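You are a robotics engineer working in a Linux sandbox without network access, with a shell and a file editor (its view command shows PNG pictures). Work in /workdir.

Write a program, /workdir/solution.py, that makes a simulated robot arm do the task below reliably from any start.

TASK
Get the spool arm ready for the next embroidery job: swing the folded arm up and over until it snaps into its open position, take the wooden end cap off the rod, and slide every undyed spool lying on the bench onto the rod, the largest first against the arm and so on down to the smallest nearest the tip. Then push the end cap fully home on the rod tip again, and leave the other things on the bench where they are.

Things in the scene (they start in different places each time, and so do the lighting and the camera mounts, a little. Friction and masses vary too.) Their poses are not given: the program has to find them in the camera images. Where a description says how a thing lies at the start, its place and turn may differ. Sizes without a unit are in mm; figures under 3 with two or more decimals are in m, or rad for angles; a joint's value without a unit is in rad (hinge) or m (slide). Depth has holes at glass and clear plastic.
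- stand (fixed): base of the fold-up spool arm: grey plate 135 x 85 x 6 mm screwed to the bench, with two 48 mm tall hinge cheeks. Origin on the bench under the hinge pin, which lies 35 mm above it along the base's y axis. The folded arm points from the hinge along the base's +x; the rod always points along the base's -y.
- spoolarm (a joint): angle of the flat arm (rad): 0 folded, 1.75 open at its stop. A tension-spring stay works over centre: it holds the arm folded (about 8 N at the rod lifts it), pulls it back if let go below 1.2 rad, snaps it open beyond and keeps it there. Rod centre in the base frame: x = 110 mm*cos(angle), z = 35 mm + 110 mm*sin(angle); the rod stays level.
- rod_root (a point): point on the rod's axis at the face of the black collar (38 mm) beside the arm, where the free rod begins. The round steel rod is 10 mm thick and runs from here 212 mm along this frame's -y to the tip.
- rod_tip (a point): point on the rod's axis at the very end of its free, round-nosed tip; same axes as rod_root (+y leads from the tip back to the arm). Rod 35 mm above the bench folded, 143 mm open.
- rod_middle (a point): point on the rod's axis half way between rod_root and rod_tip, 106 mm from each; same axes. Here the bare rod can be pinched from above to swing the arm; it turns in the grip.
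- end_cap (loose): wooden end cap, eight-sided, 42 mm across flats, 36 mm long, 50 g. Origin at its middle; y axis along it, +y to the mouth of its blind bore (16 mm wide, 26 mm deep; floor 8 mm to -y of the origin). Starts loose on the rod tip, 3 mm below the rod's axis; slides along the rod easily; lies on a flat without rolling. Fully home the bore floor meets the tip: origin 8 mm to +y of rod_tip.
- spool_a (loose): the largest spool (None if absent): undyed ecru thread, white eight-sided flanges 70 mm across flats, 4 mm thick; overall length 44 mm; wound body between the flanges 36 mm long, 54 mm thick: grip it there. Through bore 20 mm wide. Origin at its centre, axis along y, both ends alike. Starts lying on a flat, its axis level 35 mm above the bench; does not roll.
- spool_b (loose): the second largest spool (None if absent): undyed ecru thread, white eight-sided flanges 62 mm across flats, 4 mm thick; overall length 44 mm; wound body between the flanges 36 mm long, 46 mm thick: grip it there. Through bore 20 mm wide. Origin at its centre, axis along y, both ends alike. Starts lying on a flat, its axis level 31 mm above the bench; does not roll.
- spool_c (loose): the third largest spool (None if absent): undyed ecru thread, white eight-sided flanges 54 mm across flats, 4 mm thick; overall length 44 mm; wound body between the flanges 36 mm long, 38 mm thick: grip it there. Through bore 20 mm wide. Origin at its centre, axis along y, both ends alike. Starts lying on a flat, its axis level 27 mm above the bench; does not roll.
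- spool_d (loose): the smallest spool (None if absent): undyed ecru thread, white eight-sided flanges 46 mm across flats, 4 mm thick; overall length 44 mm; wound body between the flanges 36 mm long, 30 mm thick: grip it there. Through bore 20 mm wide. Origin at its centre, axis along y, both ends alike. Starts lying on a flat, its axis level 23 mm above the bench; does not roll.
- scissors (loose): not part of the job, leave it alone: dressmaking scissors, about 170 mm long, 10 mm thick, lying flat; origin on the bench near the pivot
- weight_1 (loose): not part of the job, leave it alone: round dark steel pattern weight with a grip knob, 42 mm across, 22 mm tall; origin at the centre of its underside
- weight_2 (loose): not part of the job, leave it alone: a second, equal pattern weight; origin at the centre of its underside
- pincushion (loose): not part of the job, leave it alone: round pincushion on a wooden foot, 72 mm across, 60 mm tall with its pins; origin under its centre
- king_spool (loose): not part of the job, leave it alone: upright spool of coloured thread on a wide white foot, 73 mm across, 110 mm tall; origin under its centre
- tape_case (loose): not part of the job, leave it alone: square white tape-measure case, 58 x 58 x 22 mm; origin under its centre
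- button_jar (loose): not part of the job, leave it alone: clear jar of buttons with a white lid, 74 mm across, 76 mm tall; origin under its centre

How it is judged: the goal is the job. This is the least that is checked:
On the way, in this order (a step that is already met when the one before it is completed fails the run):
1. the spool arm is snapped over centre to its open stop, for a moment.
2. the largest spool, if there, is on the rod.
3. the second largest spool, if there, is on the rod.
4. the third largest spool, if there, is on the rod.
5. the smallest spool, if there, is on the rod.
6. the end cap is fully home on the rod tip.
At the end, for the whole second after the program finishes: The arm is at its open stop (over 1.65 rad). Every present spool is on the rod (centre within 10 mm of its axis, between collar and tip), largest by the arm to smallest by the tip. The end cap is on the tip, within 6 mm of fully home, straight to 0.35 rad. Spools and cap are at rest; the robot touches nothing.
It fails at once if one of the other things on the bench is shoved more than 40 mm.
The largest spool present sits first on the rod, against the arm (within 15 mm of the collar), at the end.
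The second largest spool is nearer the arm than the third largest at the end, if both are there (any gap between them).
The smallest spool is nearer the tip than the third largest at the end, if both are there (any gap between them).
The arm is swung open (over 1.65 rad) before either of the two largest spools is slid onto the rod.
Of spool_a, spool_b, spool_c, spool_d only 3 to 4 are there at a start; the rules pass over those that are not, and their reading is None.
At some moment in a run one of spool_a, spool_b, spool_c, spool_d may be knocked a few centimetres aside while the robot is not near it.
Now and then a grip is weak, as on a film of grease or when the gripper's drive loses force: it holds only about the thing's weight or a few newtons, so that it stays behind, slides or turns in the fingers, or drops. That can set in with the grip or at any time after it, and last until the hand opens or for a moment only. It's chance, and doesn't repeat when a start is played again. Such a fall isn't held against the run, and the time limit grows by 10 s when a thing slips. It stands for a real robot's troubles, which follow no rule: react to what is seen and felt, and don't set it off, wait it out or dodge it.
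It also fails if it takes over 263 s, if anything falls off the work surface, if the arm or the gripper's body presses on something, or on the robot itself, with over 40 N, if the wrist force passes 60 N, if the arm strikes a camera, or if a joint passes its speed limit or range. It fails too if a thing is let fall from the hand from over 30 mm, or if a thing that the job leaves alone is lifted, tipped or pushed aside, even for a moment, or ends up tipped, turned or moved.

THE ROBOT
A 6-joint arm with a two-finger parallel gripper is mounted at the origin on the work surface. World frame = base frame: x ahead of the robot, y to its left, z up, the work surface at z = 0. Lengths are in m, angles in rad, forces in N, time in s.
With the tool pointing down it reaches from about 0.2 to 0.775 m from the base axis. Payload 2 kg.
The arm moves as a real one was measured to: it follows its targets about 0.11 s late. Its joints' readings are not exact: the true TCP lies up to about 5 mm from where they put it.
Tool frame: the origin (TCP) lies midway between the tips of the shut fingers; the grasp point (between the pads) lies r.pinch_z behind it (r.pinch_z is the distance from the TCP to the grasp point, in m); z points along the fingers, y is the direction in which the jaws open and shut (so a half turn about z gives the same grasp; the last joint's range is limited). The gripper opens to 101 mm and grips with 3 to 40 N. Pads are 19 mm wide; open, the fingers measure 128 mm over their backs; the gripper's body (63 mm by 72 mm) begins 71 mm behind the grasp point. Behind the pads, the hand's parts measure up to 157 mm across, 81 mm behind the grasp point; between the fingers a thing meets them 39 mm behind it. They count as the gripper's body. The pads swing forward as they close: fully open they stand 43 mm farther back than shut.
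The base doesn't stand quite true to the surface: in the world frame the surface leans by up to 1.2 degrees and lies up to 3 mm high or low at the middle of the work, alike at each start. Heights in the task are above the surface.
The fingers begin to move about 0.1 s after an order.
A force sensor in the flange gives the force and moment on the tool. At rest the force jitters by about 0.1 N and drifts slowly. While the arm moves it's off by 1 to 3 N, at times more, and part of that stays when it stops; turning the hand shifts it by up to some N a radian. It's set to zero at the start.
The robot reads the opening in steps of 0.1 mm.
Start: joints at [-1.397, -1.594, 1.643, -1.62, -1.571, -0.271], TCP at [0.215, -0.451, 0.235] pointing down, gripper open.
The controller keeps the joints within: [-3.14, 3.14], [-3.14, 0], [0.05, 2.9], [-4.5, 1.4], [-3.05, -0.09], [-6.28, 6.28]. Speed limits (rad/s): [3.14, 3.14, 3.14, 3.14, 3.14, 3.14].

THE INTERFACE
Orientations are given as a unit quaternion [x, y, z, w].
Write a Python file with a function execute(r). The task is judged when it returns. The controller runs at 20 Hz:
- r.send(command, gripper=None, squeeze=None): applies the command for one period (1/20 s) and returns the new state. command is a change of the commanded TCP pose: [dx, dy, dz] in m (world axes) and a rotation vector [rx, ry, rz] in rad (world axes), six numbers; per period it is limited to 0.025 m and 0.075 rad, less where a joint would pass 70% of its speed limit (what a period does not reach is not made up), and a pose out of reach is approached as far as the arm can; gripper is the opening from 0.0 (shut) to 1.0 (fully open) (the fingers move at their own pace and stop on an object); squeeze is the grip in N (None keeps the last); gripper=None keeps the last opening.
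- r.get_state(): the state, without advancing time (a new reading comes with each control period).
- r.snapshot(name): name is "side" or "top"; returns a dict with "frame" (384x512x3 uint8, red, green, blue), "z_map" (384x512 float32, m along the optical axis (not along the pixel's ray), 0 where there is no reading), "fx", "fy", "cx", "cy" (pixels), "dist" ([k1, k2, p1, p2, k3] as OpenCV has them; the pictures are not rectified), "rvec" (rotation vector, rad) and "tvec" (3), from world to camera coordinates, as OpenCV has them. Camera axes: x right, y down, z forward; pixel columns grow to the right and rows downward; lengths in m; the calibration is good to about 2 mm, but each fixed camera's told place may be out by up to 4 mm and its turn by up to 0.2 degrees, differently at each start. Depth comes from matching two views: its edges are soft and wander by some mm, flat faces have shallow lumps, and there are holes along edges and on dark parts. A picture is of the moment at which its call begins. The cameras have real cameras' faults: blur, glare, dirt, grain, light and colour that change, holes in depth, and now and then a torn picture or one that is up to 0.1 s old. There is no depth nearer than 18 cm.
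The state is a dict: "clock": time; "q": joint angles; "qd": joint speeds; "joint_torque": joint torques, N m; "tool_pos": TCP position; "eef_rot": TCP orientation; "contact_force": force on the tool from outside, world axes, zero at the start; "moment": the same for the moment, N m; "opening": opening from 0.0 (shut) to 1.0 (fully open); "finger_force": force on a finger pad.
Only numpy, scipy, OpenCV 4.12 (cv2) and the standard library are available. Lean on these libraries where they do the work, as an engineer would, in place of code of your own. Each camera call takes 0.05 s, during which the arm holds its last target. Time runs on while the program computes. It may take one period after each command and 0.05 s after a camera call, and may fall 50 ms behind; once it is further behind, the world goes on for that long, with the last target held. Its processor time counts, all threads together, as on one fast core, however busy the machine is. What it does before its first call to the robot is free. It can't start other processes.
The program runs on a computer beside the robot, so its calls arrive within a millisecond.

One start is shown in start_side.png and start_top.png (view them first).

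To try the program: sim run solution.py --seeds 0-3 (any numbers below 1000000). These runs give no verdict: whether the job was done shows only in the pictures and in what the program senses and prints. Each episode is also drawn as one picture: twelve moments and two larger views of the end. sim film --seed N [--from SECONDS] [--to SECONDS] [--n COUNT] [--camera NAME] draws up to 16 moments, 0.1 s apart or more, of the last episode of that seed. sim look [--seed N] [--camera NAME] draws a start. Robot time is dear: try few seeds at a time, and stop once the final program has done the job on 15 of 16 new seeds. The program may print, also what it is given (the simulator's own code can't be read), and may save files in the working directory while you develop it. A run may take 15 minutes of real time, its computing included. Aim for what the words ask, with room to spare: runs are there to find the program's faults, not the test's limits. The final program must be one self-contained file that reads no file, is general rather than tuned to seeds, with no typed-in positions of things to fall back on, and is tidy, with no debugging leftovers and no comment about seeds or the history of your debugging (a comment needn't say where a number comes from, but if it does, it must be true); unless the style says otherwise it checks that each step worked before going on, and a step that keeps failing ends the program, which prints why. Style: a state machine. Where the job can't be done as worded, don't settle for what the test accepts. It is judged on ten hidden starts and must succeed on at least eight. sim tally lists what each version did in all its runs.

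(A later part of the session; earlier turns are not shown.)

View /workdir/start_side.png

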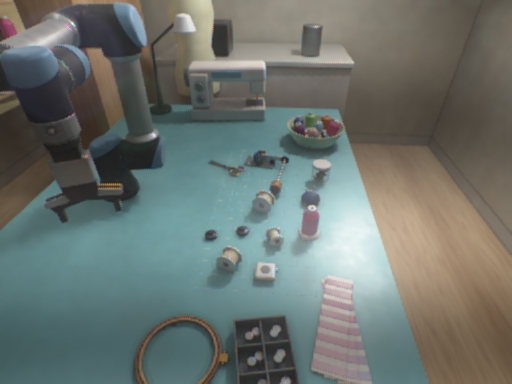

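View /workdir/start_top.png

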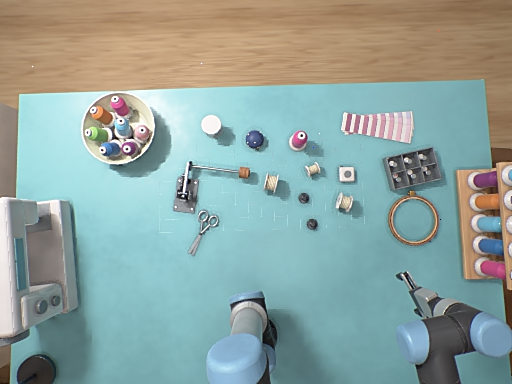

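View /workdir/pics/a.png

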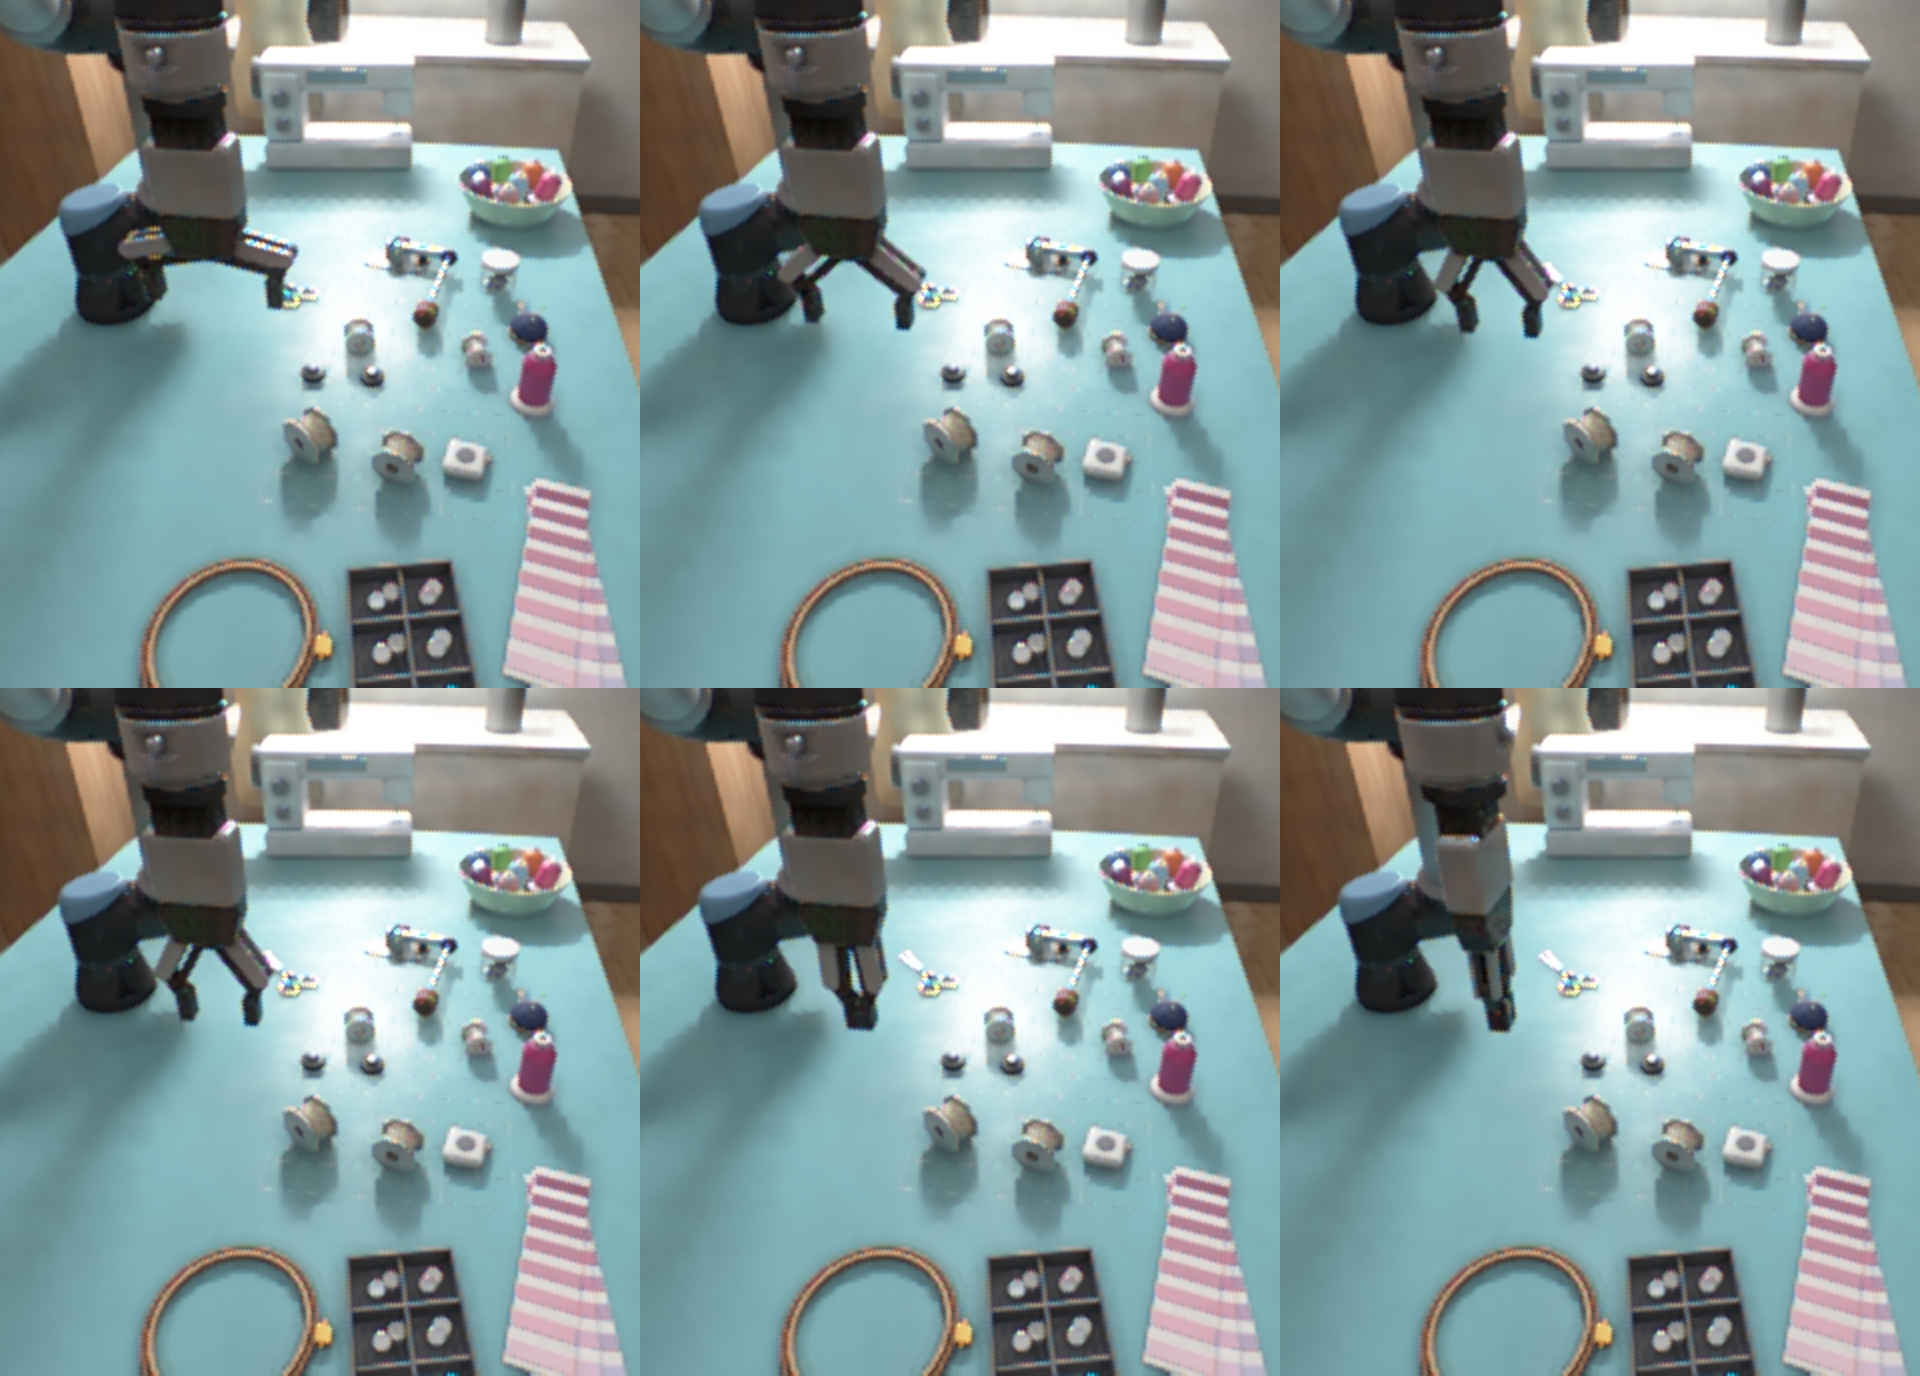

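```bash
cd /workdir; cat > dev/v3.py <<'E'
import pickle, cv2, numpy as np, warnings
warnings.simplefilter('ignore')
np.set_printoptions(precision=4,suppress=True,linewidth=200)
rows=[]
for s in range(16):
  d=pickle.load(open(f'data/s{s}.pkl','rb'))
  for cam in ('top','side'):
    S=d[cam]; c=S[0]
    K=np.array([[c['fx'],0,c['cx']],[0,c['fy'],c['cy']],[0,0,1]]); R=cv2.Rodrigues(c['rvec'])[0]; o=-R.T@c['tvec']
    uv=np.stack(np.meshgrid(np.arange(512.),np.arange(384.)),-1)
    n=cv2.undistortPoints(uv.reshape(-1,1,2),K,c['dist']).reshape(384,512,2); ray=np.dstack([n,np.ones((384,512))])@R
    Z=np.array([x['z_map'] for x in S]); Z[Z==0]=np.nan; z=np.nanmean(Z,0)
    P=o+ray*z[...,None]
    m=(P[...,0]>.22)&(P[...,0]<.72)&(abs(P[...,1])<.38)&(abs(P[...,2])<.02); m0=m.copy()
    for i in range(5):
        co=np.linalg.lstsq(np.c_[P[m][:,0]-.45,P[m][:,1],np.ones(m.sum())],P[m][:,2],rcond=None)[0]
        h=P[...,2]-co[0]*(P[...,0]-.45)-co[1]*P[...,1]-co[2]; m=m0&(abs(h)<2.5*h[m].std())
    print(s,cam,o,co,'res',h[m].std().round(4),'temporal',np.nanmean(np.nanstd(Z,0,ddof=1)[m]).round(4))
    if cam=='top' and s in (0,9,11):
        sl=np.s_[110:250,140:380]
        im=np.mean([x['frame'] for x in S],0).astype(np.uint8)[sl][...,::-1]
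        zc=cv2.applyColorMap(np.clip((np.nan_to_num(h[sl])+.01)/.09*255,0,255).astype(np.uint8),cv2.COLORMAP_TURBO); zc[np.isnan(h[sl])]=0
        rows.append(np.hstack([cv2.resize(im,None,fx=4,fy=4,interpolation=cv2.INTER_CUBIC),cv2.resize(zc,None,fx=4,fy=4,interpolation=cv2.INTER_NEAREST)]))
cv2.imwrite('pics/b.png',np.vstack(rows))
E
python3 dev/v3.py
```

View /workdir/pics/b.png

```text
0 top [ 0.4265 -0.0395  1.1875] [ 0.0089  0.0121 -0.0021] res 0.0019 temporal 0.0031
0 side [ 0.6173 -0.9619  0.7001] [0.0052 0.0125 0.0005] res 0.0016 temporal 0.0027
1 top [ 0.4113 -0.0299  1.2101] [ 0.0081  0.0154 -0.007 ] res 0.002 temporal 0.0032
1 side [ 0.6167 -0.9475  0.7144] [ 0.0077  0.0126 -0.003 ] res 0.0016 temporal 0.0025
2 top [ 0.421  -0.0121  1.2134] [ 0.0113  0.0109 -0.0015] res 0.002 temporal 0.0032
2 side [ 0.6123 -0.9451  0.7358] [ 0.0121  0.0116 -0.0019] res 0.0016 temporal 0.0026
3 top [ 0.4342 -0.029   1.2147] [0.0084 0.009  0.002 ] res 0.0019 temporal 0.0032
3 side [ 0.5969 -0.94    0.6999] [ 0.0089  0.0076 -0.0021] res 0.0016 temporal 0.0025
4 top [ 0.4119 -0.0428  1.2142] [ 0.0076  0.0109 -0.005 ] res 0.002 temporal 0.0032
4 side [ 0.6323 -0.9742  0.7288] [ 0.0085  0.0133 -0.0017] res 0.0016 temporal 0.0027
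5 top [ 0.4203 -0.0174  1.2016] [ 0.0091  0.0107 -0.0005] res 0.0019 temporal 0.0031
5 side [ 0.6008 -0.9507  0.7186] [0.0092 0.0132 0.0036] res 0.0017 temporal 0.0025
6 top [ 0.4483 -0.0439  1.2026] [ 0.0085  0.0079 -0.0047] res 0.0019 temporal 0.0032
6 side [ 0.6182 -0.9634  0.7118] [0.0109 0.0106 0.0014] res 0.0016 temporal 0.0026
7 top [ 0.4088 -0.0381  1.1935] [0.011  0.0106 0.    ] res 0.0019 temporal 0.0031
7 side [ 0.5992 -0.9675  0.7191] [0.0081 0.0115 0.0022] res 0.0017 temporal 0.0026
8 top [ 0.4423 -0.0198  1.2046] [0.0086 0.0114 0.0026] res 0.0019 temporal 0.0031
8 side [ 0.6322 -0.9596  0.7375] [ 0.0092  0.0091 -0.0024] res 0.0016 temporal 0.0026
9 top [ 0.4193 -0.0311  1.2138] [ 0.0094  0.011  -0.0031] res 0.002 temporal 0.0032
9 side [ 0.6306 -0.9463  0.7237] [ 0.0066  0.0144 -0.0014] res 0.0015 temporal 0.0026
10 top [ 0.4469 -0.0379  1.2202] [ 0.0078  0.0141 -0.0007] res 0.0019 temporal 0.0033
10 side [ 0.6342 -0.9452  0.7381] [0.0052 0.0152 0.0054] res 0.0017 temporal 0.0026
11 top [ 0.4183 -0.0375  1.2198] [0.0066 0.0103 0.0021] res 0.002 temporal 0.0032
11 side [ 0.623  -0.9643  0.7405] [0.0077 0.0129 0.0056] res 0.0017 temporal 0.0027
12 top [ 0.431  -0.0229  1.2033] [ 0.0095  0.0128 -0.0037] res 0.0019 temporal 0.0032
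12 side [ 0.6008 -0.9446  0.731 ] [0.0079 0.0102 0.0023] res 0.0016 temporal 0.0026
13 top [ 0.4446 -0.0329  1.2153] [0.01   0.0102 0.0017] res 0.0019 temporal 0.0032
13 side [ 0.6036 -0.9558  0.7287] [ 0.0022  0.0114 -0.0014] res 0.0016 temporal 0.0026
14 top [ 0.4418 -0.0314  1.2068] [0.0074 0.0098 0.0007] res 0.0019 temporal 0.0032
14 side [ 0.6087 -0.9654  0.7177] [ 0.0098  0.0105 -0.0033] res 0.0017 temporal 0.0026
15 top [ 0.4166 -0.0251  1.214 ] [ 0.0063  0.0126 -0.0046] res 0.002 temporal 0.0032
15 side [ 0.612  -0.9518  0.7298] [ 0.0072  0.0103 -0.0003] res 0.0016 temporal 0.0025
```

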